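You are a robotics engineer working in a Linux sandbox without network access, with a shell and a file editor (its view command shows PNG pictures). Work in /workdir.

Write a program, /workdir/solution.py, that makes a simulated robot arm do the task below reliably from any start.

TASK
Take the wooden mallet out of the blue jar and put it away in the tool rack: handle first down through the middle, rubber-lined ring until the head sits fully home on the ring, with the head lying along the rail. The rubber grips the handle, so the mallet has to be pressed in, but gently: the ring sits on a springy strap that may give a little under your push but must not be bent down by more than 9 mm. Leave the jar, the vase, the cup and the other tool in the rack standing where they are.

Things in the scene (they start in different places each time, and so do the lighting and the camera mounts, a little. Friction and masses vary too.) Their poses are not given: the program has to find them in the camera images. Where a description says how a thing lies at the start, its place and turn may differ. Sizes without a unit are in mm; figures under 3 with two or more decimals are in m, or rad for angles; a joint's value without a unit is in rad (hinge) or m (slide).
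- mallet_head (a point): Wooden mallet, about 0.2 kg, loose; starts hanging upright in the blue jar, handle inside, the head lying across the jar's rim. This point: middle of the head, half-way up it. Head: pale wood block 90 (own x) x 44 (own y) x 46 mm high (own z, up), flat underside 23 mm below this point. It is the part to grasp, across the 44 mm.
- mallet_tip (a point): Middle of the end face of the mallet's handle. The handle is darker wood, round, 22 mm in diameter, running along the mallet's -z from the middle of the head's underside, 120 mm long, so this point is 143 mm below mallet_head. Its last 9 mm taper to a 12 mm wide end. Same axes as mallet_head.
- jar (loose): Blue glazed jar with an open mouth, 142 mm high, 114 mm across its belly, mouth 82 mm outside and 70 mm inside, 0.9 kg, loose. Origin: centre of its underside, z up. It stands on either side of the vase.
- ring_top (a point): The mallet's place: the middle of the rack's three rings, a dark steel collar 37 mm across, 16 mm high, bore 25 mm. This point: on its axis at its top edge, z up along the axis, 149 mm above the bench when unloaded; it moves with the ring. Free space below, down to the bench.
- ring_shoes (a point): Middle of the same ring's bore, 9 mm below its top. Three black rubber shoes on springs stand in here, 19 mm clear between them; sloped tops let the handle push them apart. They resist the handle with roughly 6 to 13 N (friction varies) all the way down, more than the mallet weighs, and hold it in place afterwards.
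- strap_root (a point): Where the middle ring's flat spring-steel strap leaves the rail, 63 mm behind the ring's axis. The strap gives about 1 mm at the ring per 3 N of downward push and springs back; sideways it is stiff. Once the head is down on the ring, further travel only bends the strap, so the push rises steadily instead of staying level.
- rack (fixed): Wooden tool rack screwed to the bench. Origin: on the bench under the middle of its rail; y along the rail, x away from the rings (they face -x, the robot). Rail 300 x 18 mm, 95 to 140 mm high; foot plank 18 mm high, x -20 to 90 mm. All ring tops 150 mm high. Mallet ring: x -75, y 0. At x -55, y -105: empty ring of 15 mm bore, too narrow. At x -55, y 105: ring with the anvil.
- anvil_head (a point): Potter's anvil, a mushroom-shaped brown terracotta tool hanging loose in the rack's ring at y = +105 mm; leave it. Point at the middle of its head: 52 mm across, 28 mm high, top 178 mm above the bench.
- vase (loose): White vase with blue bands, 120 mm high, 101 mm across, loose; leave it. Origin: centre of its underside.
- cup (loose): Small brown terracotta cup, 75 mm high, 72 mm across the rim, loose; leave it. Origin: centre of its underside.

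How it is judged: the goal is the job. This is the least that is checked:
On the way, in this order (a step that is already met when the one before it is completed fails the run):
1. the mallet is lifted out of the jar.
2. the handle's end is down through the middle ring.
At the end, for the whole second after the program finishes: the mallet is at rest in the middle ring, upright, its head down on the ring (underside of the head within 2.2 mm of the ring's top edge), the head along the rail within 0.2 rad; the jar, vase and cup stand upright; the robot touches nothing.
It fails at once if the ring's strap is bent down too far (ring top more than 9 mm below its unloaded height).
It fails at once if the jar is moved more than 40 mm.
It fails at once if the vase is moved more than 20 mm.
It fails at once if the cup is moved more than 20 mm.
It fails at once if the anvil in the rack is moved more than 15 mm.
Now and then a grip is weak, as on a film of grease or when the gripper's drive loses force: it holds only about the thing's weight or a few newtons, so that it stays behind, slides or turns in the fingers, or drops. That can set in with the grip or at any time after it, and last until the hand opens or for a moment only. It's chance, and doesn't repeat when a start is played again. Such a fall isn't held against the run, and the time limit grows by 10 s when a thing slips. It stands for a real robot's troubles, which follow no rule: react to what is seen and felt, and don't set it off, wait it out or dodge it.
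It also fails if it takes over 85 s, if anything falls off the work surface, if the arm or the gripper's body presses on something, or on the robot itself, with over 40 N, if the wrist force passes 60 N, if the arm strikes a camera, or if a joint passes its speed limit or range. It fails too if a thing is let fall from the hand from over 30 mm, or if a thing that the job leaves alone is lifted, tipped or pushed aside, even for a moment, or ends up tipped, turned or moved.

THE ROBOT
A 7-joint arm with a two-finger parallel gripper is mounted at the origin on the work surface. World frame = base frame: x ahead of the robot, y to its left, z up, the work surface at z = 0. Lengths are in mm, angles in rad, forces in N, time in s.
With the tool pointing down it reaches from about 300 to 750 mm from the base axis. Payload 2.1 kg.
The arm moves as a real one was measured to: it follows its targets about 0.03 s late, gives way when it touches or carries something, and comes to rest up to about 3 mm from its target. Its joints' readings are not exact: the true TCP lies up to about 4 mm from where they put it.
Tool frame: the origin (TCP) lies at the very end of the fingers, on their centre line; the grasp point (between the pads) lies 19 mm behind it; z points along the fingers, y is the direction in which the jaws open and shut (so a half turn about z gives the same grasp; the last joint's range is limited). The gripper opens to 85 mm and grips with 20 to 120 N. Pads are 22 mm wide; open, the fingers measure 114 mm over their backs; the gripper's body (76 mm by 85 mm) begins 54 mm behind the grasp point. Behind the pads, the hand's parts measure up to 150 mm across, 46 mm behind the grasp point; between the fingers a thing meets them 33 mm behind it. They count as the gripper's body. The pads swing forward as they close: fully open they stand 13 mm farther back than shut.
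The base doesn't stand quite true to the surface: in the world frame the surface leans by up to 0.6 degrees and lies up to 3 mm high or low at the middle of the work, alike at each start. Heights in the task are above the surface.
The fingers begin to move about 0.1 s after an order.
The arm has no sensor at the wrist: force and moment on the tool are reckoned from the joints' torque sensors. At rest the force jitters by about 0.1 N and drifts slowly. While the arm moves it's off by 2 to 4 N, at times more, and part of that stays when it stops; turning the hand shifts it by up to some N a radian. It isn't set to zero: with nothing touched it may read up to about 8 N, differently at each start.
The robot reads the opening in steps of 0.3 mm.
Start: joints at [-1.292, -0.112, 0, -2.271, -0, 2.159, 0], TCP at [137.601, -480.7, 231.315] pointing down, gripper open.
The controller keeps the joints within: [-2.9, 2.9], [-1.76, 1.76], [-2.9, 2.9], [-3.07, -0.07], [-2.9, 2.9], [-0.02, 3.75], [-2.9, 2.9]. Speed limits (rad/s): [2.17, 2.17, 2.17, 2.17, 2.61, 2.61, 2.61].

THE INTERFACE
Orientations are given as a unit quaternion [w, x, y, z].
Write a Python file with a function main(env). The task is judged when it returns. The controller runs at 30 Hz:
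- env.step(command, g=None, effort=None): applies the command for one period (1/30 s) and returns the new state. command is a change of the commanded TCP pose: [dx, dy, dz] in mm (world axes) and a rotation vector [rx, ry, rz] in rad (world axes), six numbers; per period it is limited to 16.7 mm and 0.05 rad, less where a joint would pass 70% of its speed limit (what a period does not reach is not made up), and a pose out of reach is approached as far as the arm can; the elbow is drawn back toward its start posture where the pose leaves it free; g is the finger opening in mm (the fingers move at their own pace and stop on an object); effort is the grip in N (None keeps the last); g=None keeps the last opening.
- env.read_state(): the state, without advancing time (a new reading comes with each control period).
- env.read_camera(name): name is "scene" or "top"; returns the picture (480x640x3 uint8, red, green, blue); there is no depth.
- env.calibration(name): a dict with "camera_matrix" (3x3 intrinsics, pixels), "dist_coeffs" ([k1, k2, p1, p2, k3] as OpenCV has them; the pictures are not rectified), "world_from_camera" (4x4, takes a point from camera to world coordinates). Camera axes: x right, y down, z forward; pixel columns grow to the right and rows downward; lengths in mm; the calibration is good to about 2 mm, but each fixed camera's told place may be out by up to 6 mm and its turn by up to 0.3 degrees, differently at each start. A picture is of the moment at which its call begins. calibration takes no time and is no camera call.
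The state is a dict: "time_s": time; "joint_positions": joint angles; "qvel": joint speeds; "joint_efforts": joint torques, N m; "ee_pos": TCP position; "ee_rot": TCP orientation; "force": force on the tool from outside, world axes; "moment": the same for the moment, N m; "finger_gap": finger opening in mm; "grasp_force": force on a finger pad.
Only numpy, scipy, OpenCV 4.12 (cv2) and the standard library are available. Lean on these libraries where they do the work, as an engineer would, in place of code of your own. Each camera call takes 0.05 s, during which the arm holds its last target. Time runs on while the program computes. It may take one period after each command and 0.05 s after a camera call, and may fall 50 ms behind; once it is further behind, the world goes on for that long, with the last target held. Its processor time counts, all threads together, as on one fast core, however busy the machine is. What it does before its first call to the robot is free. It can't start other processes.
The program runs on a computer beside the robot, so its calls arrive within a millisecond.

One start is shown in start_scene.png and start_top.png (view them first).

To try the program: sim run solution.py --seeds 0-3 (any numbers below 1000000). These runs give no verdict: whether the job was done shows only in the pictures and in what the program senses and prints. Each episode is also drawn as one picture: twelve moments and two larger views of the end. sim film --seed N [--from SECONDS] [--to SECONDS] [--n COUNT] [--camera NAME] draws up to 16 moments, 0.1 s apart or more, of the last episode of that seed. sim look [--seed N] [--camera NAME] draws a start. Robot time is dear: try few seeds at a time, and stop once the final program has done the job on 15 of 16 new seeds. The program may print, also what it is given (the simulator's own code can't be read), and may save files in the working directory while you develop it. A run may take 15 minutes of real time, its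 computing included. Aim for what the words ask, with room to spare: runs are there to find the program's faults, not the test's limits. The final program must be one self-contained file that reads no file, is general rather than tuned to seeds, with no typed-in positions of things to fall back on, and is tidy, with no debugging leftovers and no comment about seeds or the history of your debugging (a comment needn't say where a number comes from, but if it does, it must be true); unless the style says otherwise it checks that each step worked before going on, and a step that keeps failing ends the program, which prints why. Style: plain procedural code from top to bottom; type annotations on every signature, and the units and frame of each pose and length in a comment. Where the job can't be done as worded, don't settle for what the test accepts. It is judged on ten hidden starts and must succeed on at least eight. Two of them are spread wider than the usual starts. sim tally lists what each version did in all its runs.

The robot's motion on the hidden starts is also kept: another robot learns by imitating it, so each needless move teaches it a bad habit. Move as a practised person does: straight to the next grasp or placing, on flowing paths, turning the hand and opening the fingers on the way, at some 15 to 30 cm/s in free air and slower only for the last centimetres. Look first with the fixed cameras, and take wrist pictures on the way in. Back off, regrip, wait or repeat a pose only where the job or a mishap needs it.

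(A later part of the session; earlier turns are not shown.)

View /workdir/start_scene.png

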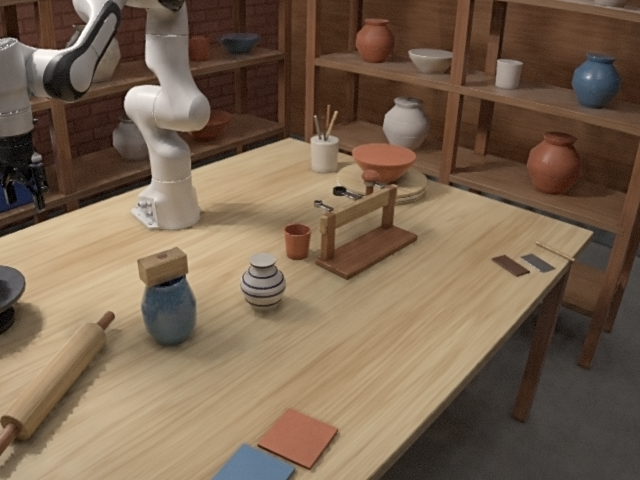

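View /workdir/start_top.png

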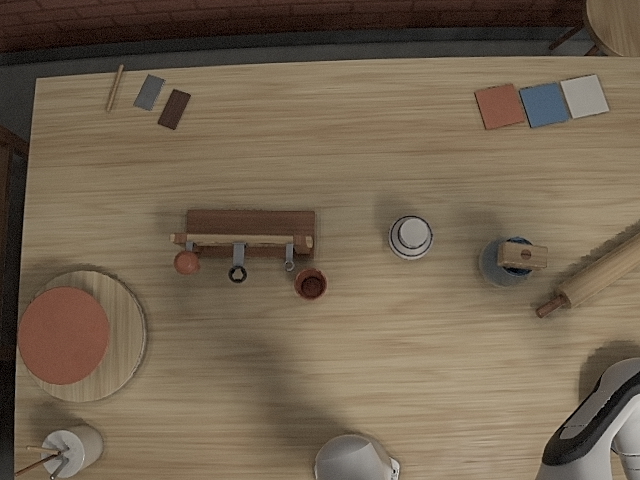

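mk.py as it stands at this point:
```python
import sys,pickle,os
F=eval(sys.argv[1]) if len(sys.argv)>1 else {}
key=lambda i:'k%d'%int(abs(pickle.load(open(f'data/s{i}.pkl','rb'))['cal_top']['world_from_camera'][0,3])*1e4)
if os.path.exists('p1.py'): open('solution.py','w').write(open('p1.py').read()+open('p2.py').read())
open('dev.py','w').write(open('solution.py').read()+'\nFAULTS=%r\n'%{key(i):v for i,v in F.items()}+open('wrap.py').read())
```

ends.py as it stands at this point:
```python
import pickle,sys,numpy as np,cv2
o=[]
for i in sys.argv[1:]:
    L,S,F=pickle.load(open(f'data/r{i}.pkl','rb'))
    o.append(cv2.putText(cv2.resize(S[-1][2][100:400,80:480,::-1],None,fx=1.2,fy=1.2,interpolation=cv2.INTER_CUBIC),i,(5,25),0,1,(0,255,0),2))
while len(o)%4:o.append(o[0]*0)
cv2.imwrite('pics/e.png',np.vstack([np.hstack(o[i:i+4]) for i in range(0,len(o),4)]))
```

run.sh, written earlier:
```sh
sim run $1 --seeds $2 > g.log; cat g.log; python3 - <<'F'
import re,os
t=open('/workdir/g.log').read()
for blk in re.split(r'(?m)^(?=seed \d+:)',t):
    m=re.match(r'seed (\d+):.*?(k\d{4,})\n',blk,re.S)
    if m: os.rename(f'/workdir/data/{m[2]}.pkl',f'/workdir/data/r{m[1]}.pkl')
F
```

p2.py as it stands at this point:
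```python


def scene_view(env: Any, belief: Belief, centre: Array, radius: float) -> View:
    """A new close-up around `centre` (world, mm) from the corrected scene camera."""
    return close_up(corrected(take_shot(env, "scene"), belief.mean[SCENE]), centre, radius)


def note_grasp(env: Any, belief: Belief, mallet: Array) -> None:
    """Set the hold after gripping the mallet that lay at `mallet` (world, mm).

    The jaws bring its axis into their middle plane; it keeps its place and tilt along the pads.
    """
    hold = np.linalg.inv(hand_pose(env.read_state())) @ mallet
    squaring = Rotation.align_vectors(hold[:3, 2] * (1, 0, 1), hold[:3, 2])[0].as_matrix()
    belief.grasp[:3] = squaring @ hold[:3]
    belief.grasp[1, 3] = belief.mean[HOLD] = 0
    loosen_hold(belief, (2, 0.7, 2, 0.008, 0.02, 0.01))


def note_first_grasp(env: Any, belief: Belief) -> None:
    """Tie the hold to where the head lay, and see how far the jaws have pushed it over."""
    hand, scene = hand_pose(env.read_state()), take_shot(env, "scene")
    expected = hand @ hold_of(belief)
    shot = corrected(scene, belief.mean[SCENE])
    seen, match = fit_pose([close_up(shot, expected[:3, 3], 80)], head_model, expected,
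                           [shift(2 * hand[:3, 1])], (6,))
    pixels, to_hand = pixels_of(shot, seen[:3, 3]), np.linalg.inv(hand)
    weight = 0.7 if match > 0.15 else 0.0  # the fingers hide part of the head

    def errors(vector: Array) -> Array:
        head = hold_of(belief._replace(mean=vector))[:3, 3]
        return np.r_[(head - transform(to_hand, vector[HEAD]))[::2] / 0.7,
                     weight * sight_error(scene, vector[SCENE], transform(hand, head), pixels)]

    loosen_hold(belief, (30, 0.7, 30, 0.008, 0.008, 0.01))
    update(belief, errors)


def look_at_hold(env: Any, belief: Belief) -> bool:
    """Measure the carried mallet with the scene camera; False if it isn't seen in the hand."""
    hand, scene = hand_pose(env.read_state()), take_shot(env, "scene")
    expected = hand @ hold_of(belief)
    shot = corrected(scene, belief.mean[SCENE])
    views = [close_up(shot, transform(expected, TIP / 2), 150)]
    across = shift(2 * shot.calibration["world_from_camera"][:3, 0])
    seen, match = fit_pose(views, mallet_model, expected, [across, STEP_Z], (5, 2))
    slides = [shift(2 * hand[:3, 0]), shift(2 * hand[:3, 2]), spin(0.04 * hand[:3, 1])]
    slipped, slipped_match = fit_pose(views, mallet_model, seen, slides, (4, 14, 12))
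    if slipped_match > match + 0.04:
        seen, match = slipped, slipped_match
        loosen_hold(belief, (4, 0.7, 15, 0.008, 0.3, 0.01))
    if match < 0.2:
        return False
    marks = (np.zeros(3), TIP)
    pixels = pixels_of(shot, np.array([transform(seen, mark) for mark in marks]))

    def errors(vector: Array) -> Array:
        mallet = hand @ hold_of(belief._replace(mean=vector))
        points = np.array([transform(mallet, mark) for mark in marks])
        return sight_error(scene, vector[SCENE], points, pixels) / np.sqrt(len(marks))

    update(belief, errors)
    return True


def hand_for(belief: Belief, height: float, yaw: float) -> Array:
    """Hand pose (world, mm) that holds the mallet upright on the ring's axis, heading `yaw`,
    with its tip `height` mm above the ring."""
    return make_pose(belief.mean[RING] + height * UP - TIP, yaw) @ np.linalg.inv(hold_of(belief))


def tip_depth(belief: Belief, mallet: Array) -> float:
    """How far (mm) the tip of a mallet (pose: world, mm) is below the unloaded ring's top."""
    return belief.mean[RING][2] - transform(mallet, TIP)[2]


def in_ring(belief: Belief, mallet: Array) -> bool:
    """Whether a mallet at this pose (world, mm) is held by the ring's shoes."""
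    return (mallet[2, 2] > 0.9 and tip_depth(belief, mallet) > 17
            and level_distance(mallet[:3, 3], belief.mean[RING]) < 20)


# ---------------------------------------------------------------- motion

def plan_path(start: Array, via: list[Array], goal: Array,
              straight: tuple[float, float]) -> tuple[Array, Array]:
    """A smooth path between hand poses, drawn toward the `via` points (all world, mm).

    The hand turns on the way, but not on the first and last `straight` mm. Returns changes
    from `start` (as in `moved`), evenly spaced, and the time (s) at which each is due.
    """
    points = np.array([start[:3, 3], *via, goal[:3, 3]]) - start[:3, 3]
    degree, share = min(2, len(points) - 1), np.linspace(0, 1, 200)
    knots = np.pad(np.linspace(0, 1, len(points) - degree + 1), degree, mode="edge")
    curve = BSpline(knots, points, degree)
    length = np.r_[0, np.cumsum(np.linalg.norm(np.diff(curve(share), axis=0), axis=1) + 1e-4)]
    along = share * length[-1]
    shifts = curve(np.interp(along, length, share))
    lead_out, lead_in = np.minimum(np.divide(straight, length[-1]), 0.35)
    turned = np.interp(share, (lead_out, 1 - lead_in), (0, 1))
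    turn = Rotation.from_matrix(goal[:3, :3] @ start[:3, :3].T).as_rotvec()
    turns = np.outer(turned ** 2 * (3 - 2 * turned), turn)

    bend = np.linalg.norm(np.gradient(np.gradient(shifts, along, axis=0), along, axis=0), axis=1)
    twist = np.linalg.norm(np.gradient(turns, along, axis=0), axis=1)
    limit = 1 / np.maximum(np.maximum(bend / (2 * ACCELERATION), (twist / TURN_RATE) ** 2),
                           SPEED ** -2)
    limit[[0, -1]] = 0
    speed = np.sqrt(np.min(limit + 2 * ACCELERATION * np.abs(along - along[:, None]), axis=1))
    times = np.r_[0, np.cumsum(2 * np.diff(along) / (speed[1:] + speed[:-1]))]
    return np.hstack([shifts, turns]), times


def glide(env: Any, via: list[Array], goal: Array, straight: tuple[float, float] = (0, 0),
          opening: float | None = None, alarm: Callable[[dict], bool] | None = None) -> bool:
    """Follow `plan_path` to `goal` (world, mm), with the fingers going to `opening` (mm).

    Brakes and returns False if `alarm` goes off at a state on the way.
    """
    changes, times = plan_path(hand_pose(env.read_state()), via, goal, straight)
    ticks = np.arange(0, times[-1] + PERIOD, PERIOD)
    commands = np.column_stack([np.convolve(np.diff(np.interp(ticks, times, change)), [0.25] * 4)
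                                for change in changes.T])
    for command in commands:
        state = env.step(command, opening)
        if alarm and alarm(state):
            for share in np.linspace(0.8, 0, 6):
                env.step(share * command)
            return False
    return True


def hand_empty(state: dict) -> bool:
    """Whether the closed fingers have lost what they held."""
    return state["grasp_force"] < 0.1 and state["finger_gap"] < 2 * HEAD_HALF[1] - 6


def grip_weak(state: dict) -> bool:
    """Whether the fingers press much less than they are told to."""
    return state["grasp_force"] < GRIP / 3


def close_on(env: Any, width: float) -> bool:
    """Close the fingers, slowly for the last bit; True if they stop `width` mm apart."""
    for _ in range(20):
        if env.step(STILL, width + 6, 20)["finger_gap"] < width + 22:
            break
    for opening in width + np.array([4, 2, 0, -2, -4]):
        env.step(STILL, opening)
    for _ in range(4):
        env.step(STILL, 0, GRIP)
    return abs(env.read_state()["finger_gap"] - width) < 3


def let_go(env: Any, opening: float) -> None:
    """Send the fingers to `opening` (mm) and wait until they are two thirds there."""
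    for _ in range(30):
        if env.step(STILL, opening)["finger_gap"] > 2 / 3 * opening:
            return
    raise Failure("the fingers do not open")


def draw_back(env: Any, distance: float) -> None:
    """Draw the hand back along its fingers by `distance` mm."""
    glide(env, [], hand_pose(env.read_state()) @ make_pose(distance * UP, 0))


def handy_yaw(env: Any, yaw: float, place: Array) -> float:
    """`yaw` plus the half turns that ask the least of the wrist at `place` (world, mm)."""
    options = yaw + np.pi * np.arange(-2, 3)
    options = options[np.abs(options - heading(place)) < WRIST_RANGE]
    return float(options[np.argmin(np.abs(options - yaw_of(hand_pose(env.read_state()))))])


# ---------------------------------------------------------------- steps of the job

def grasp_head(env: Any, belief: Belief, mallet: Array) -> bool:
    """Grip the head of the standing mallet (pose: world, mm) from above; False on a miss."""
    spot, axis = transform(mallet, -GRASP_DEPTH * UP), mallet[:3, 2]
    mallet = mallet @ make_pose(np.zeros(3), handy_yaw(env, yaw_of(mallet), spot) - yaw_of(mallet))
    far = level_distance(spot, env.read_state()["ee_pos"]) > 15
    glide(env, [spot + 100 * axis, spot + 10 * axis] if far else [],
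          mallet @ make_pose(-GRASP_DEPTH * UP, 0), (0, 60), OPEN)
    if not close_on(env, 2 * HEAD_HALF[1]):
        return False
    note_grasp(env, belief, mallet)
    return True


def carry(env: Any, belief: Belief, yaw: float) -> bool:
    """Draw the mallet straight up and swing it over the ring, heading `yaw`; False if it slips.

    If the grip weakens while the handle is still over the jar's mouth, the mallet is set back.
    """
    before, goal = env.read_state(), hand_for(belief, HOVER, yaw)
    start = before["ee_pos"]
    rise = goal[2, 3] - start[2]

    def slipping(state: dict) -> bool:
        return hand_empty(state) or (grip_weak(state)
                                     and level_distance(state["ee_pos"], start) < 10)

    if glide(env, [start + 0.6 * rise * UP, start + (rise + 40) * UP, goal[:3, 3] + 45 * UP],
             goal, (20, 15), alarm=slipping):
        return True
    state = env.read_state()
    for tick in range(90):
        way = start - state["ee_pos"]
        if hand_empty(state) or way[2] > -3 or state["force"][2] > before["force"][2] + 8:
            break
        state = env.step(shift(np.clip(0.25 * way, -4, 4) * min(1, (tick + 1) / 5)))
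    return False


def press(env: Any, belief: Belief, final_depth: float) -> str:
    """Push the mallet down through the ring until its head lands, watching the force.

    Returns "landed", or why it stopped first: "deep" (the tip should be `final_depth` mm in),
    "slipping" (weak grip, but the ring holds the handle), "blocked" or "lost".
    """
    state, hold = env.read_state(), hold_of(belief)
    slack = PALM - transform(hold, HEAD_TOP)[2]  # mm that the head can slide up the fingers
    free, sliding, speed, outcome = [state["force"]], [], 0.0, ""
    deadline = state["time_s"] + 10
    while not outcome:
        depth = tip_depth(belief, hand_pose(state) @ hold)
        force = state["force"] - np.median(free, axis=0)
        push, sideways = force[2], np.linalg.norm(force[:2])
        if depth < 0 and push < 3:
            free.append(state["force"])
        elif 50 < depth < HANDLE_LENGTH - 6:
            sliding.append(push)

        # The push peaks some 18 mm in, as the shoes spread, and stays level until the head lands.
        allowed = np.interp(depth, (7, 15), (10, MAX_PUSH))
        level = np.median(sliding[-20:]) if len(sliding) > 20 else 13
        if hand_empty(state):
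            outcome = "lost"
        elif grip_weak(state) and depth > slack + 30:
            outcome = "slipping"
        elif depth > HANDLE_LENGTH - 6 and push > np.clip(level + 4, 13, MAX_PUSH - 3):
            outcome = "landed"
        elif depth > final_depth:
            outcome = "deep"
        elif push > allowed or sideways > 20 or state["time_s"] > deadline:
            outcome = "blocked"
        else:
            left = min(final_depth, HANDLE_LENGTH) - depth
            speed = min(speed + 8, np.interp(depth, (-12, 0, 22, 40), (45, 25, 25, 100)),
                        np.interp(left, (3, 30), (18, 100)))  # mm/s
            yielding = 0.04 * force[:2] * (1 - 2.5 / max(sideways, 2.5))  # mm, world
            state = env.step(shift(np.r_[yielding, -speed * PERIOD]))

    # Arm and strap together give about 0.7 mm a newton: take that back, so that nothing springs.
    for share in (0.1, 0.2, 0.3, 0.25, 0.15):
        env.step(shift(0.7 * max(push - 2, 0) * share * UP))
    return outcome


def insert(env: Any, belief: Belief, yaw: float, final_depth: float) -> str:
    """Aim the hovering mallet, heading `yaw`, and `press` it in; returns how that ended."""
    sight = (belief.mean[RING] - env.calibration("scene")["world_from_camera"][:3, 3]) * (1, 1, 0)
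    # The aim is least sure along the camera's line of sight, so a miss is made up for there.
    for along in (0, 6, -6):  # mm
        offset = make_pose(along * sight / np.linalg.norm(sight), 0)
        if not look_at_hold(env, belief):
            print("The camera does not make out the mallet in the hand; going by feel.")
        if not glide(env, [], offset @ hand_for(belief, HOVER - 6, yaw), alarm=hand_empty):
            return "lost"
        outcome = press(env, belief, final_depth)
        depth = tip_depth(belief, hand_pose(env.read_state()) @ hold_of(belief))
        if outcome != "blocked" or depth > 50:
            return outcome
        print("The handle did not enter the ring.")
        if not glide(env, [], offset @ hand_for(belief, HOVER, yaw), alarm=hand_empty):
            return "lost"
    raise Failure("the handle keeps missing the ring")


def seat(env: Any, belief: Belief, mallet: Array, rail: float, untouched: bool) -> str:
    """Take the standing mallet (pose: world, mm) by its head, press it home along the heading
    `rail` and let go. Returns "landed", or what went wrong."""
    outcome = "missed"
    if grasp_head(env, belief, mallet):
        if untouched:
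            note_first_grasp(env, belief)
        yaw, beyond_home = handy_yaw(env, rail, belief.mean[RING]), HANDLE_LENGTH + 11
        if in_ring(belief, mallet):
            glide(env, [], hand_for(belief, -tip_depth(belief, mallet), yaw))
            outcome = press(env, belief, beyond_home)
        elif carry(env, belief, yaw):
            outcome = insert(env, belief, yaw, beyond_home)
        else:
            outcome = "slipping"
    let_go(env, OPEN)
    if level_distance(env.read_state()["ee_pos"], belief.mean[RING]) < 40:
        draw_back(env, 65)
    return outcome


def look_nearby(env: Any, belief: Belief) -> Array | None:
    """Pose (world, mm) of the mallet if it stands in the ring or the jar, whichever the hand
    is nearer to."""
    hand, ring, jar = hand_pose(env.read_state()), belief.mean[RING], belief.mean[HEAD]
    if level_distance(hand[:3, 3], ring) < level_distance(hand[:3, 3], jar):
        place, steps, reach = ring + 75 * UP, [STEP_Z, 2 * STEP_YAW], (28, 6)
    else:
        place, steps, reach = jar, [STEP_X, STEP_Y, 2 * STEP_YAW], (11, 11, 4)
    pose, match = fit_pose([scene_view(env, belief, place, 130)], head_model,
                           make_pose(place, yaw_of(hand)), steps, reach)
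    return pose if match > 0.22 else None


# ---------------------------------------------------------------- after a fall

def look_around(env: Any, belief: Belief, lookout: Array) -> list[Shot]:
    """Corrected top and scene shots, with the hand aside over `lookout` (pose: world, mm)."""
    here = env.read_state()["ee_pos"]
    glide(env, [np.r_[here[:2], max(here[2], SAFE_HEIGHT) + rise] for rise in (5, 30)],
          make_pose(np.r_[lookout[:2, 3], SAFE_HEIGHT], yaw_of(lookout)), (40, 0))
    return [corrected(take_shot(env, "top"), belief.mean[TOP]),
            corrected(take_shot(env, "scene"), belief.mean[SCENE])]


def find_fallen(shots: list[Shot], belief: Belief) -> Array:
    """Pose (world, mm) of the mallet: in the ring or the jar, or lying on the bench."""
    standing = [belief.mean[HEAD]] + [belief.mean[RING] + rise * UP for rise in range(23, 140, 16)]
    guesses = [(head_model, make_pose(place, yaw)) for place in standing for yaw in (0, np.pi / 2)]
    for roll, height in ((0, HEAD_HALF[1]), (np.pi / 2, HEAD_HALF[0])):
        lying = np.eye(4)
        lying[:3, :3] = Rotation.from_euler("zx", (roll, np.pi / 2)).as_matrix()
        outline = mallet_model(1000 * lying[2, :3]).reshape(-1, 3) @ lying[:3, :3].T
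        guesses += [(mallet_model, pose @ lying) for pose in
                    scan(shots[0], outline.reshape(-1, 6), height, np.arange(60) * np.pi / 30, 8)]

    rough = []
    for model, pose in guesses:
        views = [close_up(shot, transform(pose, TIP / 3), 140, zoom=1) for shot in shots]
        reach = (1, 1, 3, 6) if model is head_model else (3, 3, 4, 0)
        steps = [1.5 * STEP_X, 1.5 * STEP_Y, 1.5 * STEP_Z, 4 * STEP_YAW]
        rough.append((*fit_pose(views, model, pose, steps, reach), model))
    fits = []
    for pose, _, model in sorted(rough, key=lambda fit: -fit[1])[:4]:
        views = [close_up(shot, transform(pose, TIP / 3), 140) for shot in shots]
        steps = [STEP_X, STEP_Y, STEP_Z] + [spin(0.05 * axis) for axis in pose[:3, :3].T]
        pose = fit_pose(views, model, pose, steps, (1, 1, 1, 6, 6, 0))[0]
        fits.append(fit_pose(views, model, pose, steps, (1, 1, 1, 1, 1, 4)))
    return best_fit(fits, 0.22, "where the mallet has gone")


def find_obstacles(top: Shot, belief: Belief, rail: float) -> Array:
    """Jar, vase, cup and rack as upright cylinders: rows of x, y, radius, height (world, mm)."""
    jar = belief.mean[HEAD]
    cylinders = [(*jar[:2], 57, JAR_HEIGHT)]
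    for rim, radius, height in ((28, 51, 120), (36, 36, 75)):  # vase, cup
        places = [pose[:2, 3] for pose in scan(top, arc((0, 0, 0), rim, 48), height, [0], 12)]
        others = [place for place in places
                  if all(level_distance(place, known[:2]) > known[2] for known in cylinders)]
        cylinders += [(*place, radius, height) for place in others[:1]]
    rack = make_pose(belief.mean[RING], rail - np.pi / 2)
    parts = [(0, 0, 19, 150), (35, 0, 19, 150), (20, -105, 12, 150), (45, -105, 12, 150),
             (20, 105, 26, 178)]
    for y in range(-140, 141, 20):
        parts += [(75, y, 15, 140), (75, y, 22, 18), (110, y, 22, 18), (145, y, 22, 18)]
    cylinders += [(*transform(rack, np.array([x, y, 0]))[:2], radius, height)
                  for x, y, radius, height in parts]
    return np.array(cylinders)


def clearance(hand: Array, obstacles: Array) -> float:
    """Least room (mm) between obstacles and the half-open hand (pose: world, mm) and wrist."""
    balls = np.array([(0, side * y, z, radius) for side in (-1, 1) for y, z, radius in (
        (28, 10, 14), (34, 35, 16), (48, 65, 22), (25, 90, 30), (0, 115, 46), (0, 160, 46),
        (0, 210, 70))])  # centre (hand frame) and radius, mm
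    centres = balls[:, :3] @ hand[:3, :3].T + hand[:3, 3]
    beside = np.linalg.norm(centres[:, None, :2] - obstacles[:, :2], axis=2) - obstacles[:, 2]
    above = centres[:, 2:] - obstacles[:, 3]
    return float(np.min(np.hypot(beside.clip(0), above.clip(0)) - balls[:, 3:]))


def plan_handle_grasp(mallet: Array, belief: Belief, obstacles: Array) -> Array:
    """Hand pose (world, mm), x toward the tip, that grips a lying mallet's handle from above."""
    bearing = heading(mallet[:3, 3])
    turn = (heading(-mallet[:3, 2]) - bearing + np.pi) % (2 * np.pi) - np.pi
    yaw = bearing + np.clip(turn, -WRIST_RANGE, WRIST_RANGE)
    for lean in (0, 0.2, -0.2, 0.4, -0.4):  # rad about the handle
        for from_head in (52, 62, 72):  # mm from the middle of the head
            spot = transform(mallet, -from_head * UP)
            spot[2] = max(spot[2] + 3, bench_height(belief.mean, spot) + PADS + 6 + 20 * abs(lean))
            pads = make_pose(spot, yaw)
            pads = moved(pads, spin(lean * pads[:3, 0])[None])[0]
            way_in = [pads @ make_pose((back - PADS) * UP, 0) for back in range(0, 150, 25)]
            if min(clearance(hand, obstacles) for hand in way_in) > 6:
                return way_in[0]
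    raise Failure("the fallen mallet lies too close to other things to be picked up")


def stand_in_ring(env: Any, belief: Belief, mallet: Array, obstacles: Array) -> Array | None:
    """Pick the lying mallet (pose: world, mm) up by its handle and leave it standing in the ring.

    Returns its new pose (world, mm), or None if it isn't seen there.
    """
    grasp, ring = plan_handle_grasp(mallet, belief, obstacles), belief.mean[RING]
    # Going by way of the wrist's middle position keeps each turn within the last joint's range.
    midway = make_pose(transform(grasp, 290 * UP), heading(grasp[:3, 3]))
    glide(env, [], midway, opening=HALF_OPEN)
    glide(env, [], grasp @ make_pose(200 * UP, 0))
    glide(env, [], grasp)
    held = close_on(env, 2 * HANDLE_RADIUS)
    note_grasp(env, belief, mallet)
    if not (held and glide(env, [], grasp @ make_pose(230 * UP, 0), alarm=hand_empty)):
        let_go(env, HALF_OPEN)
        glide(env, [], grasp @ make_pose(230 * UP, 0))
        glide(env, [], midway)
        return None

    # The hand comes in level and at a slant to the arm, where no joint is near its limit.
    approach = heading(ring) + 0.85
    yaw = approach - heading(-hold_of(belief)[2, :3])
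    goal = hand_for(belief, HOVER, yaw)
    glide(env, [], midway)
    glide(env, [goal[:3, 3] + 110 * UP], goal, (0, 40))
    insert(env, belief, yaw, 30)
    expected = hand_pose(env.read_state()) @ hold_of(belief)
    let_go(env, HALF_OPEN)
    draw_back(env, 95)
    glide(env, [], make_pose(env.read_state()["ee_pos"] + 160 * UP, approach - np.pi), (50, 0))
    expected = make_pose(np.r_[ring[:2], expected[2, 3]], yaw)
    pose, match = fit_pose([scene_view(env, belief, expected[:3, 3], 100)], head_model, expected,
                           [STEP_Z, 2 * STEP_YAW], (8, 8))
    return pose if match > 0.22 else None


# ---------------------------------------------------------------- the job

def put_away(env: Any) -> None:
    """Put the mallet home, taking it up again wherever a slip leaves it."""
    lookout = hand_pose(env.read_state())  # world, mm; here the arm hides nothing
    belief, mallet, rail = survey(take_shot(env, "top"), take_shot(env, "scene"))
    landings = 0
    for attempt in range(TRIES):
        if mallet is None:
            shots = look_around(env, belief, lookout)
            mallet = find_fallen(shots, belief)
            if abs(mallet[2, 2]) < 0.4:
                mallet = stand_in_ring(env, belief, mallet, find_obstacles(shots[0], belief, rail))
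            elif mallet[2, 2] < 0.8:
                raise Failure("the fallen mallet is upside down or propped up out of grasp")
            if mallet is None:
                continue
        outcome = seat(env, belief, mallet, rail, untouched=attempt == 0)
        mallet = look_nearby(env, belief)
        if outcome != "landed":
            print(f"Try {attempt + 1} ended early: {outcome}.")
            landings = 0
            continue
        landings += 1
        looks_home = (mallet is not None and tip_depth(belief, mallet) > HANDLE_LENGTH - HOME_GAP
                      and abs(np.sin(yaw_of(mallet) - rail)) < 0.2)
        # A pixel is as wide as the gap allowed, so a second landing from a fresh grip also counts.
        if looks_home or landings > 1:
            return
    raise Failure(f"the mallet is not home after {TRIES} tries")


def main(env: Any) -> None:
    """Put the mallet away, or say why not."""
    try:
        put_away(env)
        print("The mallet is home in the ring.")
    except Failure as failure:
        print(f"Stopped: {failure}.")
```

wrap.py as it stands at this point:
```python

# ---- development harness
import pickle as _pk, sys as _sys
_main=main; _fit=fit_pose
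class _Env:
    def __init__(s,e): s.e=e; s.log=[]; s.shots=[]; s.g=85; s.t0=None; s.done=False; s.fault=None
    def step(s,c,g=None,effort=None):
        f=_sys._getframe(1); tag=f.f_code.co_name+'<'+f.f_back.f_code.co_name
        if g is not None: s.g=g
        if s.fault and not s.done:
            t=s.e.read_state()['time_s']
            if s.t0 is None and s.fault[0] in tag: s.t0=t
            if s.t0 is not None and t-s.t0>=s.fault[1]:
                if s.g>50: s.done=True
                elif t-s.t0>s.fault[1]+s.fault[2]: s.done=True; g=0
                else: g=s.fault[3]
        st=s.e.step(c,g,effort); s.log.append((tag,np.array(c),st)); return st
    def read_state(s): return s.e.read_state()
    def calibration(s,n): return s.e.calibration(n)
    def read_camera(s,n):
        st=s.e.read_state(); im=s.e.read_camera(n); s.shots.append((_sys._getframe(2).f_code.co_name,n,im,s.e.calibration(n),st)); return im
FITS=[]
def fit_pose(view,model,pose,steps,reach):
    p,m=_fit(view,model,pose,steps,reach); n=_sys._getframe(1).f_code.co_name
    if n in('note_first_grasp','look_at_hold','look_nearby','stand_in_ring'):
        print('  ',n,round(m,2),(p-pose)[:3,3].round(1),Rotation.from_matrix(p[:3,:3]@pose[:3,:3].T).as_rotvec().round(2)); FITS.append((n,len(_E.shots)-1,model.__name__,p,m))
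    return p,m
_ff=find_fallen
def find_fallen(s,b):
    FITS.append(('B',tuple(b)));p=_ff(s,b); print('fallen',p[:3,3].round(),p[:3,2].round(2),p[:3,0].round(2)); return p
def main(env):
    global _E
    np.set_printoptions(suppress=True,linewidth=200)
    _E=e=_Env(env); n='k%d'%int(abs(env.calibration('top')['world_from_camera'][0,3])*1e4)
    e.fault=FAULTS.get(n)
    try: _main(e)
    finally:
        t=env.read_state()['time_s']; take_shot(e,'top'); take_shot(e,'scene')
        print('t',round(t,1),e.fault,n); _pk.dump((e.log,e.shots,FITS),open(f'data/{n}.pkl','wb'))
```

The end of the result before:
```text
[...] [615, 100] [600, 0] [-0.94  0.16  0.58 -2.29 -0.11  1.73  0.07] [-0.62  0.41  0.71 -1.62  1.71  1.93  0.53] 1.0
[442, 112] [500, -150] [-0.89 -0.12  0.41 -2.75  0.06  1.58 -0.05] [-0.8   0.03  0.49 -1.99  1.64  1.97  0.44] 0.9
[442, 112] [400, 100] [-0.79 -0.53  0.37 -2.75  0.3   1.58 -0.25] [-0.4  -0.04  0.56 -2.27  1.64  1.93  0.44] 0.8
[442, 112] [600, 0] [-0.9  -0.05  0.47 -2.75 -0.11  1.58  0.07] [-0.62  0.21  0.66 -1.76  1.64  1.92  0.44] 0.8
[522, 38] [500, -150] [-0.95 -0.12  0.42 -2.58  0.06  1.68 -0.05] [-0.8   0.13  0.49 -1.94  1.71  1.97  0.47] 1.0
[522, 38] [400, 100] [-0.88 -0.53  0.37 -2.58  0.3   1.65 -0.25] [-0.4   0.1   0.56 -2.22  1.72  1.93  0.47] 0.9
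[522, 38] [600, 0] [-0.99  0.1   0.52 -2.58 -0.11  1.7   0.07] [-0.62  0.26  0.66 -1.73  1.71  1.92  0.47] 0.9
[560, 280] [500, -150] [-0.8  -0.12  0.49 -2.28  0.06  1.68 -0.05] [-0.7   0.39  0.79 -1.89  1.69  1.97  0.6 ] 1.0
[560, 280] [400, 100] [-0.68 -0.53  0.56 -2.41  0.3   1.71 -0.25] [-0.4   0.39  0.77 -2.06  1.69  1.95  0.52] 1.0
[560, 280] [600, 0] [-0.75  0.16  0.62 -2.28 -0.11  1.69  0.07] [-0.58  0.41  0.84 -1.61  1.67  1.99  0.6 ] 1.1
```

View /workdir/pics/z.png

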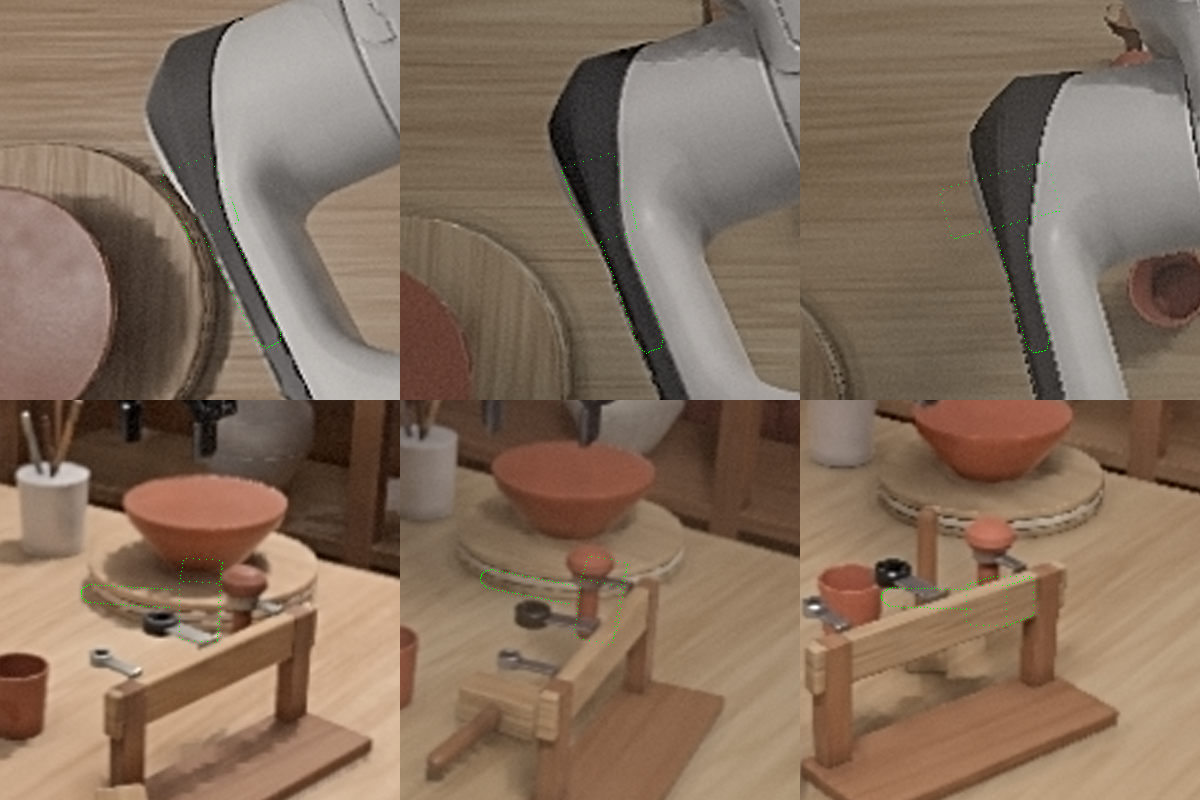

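```bash
cd /workdir; grep -c only_changes p2.py; python3 - <<'E'
t=open('p2.py').read()
a=t.index("def look_around"); b=t.index("def find_obstacles")
t=t[:a]+'''def look_around(env: Any, belief: Belief, lookout: Array) -> list[Shot]:
    """Corrected top and scene shots, with the hand aside at `lookout` (pose: world, mm)."""
    here = env.read_state()["ee_pos"]
    via = [np.r_[here[:2], max(here[2], SAFE_HEIGHT) + rise] for rise in (5, 30)]
    glide(env, via, lookout, (40, 0))
    return [corrected(take_shot(env, "top"), belief.mean[TOP]),
            corrected(take_shot(env, "scene"), belief.mean[SCENE])]


def only_changes(shot: Shot, earlier: Shot) -> Shot:
    """The shot with all that it shares with an earlier one blurred away."""
    ratio = cv2.blur(np.log((shot.image + 30.0) / (earlier.image + 30.0)), (3, 3))
    changed = np.abs(ratio - np.median(ratio[::4, ::4], axis=(0, 1))).max(axis=2) > 0.09
    weight = cv2.blur(cv2.dilate(changed.astype(np.float32), np.ones((15, 15))), (9, 9))
    image = cv2.blendLinear(shot.image, cv2.blur(shot.image, (25, 25)), weight, 1 - weight)
    return Shot(image, shot.calibration)


def find_fallen(shots: list[Shot], first_shots: list[Shot], belief: Belief) -> Array:
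    """Pose (world, mm) of the mallet: in the jar or the ring, or lying on the bench."""
    changes = [only_changes(*pair) for pair in zip(shots, first_shots)]
    guesses = []
    for yaw in (0, np.pi / 2):
        guesses.append((shots, head_model, make_pose(belief.mean[HEAD], yaw), (4, 4, 0, 6)))
        guesses += [(changes, head_model, make_pose(belief.mean[RING] + rise * UP, yaw),
                     (2, 2, 5, 6)) for rise in (35, 65, 95, 125)]
    for roll, height in ((0, HEAD_HALF[1]), (np.pi / 2, HEAD_HALF[0])):
        lying = np.eye(4)
        lying[:3, :3] = Rotation.from_euler("zx", (roll, np.pi / 2)).as_matrix()
        outline = mallet_model(1000 * lying[2, :3]).reshape(-1, 3) @ lying[:3, :3].T
        poses = scan(changes[0], outline.reshape(-1, 6), height, np.arange(72) * np.pi / 36, 5)
        guesses += [(changes, mallet_model, pose @ lying, (3, 3, 5, 0)) for pose in poses]

    rough = []
    for pictures, model, pose, reach in guesses:
        views = [close_up(shot, transform(pose, TIP / 3), 130) for shot in pictures]
        steps = [1.5 * STEP_X, 1.5 * STEP_Y, 1.5 * STEP_Z, 4 * STEP_YAW]
        rough.append((*fit_pose(views, model, pose, steps, reach), views, model))
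    fits = []
    for pose, _, views, model in sorted(rough, key=lambda fit: -fit[1])[:4]:
        steps = [STEP_X, STEP_Y, STEP_Z] + [spin(0.05 * axis) for axis in pose[:3, :3].T]
        pose = fit_pose(views, model, pose, steps, (1, 1, 2, 6, 6, 0))[0]
        fits.append(fit_pose(views, model, pose, steps, (1, 1, 1, 1, 1, 4)))
    return best_fit(fits, 0.22, "where the mallet has gone")


'''+t[b:]
t=t.replace('''    belief, mallet, rail = survey(take_shot(env, "top"), take_shot(env, "scene"))
''','''    first_shots = [take_shot(env, "top"), take_shot(env, "scene")]
    belief, mallet, rail = survey(*first_shots)
''').replace("find_fallen(shots, belief)","find_fallen(shots, first_shots, belief)")
open('p2.py','w').write(t)
w=open('wrap.py').read().replace("def find_fallen(s,b)","def find_fallen(s,f,b)").replace("_ff(s,b)","_ff(s,f,b)")
w=w.replace("_ff=find_fallen","_bf=best_fit\ndef best_fit(f,l,w):\n    print('  ',w,sorted(round(x[1],2) for x in f)[-2:],end=''); return _bf(f,l,w)\n_ff=find_fallen") if '_bf' not in w else w
open('wrap.py','w').write(w)
E
python3 mk.py "{13:('carry',1.0,.25,48),14:('carry',1.4,.25,48),8:('carry',1.5,.25,48),19:('carry',1.6,.25,48),17:('press',0.9,9,44.3),18:('press',2.2,9,44.3),20:('carry',0.3,9,43.9),16:('insert',0.1,9,45)}"; sh run.sh dev.py 8,13,14,16,17,18,19,20 | grep -v -e drawn ; python3 ends.py 8 13 14 16 17 18 19 20
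```

View /workdir/pics/e.png

```text
0
seed 8: ran (14.78 s, 3.95 s of it while the program computed)
  peaks (forces smoothed over 0.04 s; joint_speed as a share of its limit): {'wrist_N': 3.61, 'joint_speed': 0.38}
  printed:
       the rack from above [0.16, 0.34]   the rack from the side [0.43]   the mallet on the jar [0.28, 0.45]   note_first_grasp 0.19 [ 0.9 -0.2  0. ] [0. 0. 0.]
       look_nearby 0.14 [  0.    0.  -55.6] [0.   0.   0.15]
    Try 1 ended early: slipping.
       where the mallet has gone [0.16, 0.16]Stopped: cannot see where the mallet has gone (edge match 0.16).
    t 13.4 ('carry', 1.5, 0.25, 48) k2936428
seed 13: stopped at 29.27 s: the arm or the gripper's body pressed on something with over 40 N (arm wrist2 on table_c0) (29.27 s, 4.74 s of it while the program computed)
  peaks (forces smoothed over 0.04 s; joint_speed as a share of its limit): {'wrist_N': 16.85, 'joint_speed': 0.58}
  printed:
       the rack from above [0.12, 0.34]   the rack from the side [0.43]   the mallet on the jar [0.3, 0.37]   note_first_grasp 0.22 [-0.2  3.5 -0. ] [0. 0. 0.]
       look_nearby 0.16 [ 23.7 -16.8   0. ] [ 0.    0.   -0.15]
    Try 1 ended early: slipping.
       where the mallet has gone [0.36, 0.4]fallen [504. 104.  22.] [ 0.19  0.98 -0.01] [-0.98  0.19  0.  ]
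       look_at_hold 0.04 [0.9 0.7 0. ] [0. 0. 0.]
       look_at_hold 0.32 [ 5.6 16.8 -7.5] [-0.44  0.15 -0.  ]
    The handle did not enter the ring.
       look_at_hold 0.2 [1.3 1.  6. ] [0. 0. 0.]
       look_at_hold 0.33 [ 9.8 29.  -6. ] [-0.4   0.14 -0.  ]
seed 14: ran (14.62 s, 1.08 s of it while the program computed)
  peaks (forces smoothed over 0.04 s; joint_speed as a share of its limit): {'wrist_N': 11.94, 'joint_speed': 0.33}
  printed:
       the rack from above [0.13, 0.32]   the rack from the side [0.37]   the mallet on the jar [0.24, 0.4]   note_first_grasp 0.19 [2.1 0.2 0. ] [0. 0. 0.]
       look_nearby 0.27 [0.2 0.6 0. ] [0.   0.   0.12]
    Try 1 ended early: slipping.
       look_at_hold 0.37 [-0.5 -0.4 -0.1] [0. 0. 0.]
       look_at_hold 0.37 [-0.1  0.6 -0.1] [-0.01 -0.    0.  ]
       look_nearby 0.33 [  0.    0.  -50.4] [0.   0.   0.04]
    The mallet is home in the ring.
    t 13.2 ('carry', 1.4, 0.25, 48) k3225289
seed 16: ran (16.22 s, 0.82 s of it while the program computed)
  peaks (forces smoothed over 0.04 s; joint_speed as a share of its limit): {'wrist_N': 13.46, 'joint_speed': 0.36}
  printed:
       the rack from above [0.13, 0.38]   the rack from the side [0.48]   the mallet on the jar [0.24, 0.4]   note_first_grasp 0.17 [ 4.7 -0.9  0. ] [0. 0. 0.]
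       look_at_hold 0.47 [-0.7 -0.6  4.1] [0. 0. 0.]
       look_at_hold 0.47 [0.  0.4 0. ] [-0.01  0.    0.  ]
       look_nearby 0.49 [ 0.   0.  30.5] [0.   0.   0.05]
    Try 1 ended early: slipping.
       look_nearby 0.45 [  0.    0.  -51.3] [0. 0. 0.]
    The mallet is home in the ring.
    t 14.8 ('insert', 0.1, 9, 45) k2819488
seed 17: ran (14.45 s, 0.95 s of it while the program computed)
  peaks (forces smoothed over 0.04 s; joint_speed as a share of its limit): {'wrist_N': 15.83, 'joint_speed': 0.39}
  printed:
       the rack from above [0.12, 0.37]   the rack from the side [0.45]   the mallet on the jar [0.3, 0.47]   note_first_grasp 0.32 [-4.9 -0.3 -0. ] [0. 0. 0.]
       look_nearby 0.35 [-3.2 -3.7  0. ] [0.   0.   0.15]
    Try 1 ended early: slipping.
       look_at_hold 0.43 [1.2 0.9 0.8] [0. 0. 0.]
       look_at_hold 0.45 [ 0.1  1.3 -0.9] [-0.02  0.    0.  ]
       look_nearby 0.54 [  0.    0.  -51.6] [ 0.    0.   -0.09]
    The mallet is home in the ring.
    t 13.1 ('press', 0.9, 9, 44.3) k2975766
seed 18: ran (16.37 s, 0.88 s of it while the program computed)
  peaks (forces smoothed over 0.04 s; joint_speed as a share of its limit): {'wrist_N': 17.88, 'joint_speed': 0.28}
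  printed:
       the rack from above [0.15, 0.37]   the rack from the side [0.45]   the mallet on the jar [0.26, 0.4]   note_first_grasp 0.16 [-0.2 -0.7  0. ] [0. 0. 0.]
       look_at_hold 0.38 [ 0.3  0.3 -1.5] [0. 0. 0.]
       look_at_hold 0.38 [ 0.1  0.5 -0.2] [-0.01  0.    0.  ]
       look_nearby 0.37 [  0.    0.  -20.4] [ 0.  0. -0.]
    Try 1 ended early: slipping.
       look_nearby 0.44 [  0.   0. -52.] [0.   0.   0.05]
    The mallet is home in the ring.
    t 15.0 ('press', 2.2, 9, 44.3) k3241794
seed 19: ran (14.14 s, 4.14 s of it while the program computed)
  peaks (forces smoothed over 0.04 s; joint_speed as a share of its limit): {'wrist_N': 4.44, 'joint_speed': 0.4}
  printed:
       the rack from above [0.13, 0.32]   the rack from the side [0.48]   the mallet on the jar [0.24, 0.39]   note_first_grasp 0.3 [ 3.  3. -0.] [0. 0. 0.]
       look_nearby 0.17 [  0.   0. -55.] [ 0.    0.   -0.27]
    Try 1 ended early: slipping.
       where the mallet has gone [0.19, 0.21]Stopped: cannot see where the mallet has gone (edge match 0.21).
    t 12.7 ('carry', 1.6, 0.25, 48) k3143945
seed 20: ran (15.32 s, 0.92 s of it while the program computed)
  peaks (forces smoothed over 0.04 s; joint_speed as a share of its limit): {'wrist_N': 14.73, 'joint_speed': 0.39}
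  printed:
       the rack from above [0.14, 0.33]   the rack from the side [0.42]   the mallet on the jar [0.26, 0.4]   note_first_grasp 0.21 [ 5.6 -1.4  0. ] [0. 0. 0.]
       look_nearby 0.27 [ 7.4 -0.1  0. ] [ 0.    0.   -0.08]
    Try 1 ended early: slipping.
       look_at_hold 0.51 [-0.8 -0.6  0.8] [0. 0. 0.]
       look_at_hold 0.52 [-0.   0.4 -0.3] [-0.01 -0.    0.  ]
       look_nearby 0.45 [  0.    0.  -50.9] [0.   0.   0.08]
    The mallet is home in the ring.
    t 13.9 ('carry', 0.3, 9, 43.9) k2924758
8 run
```

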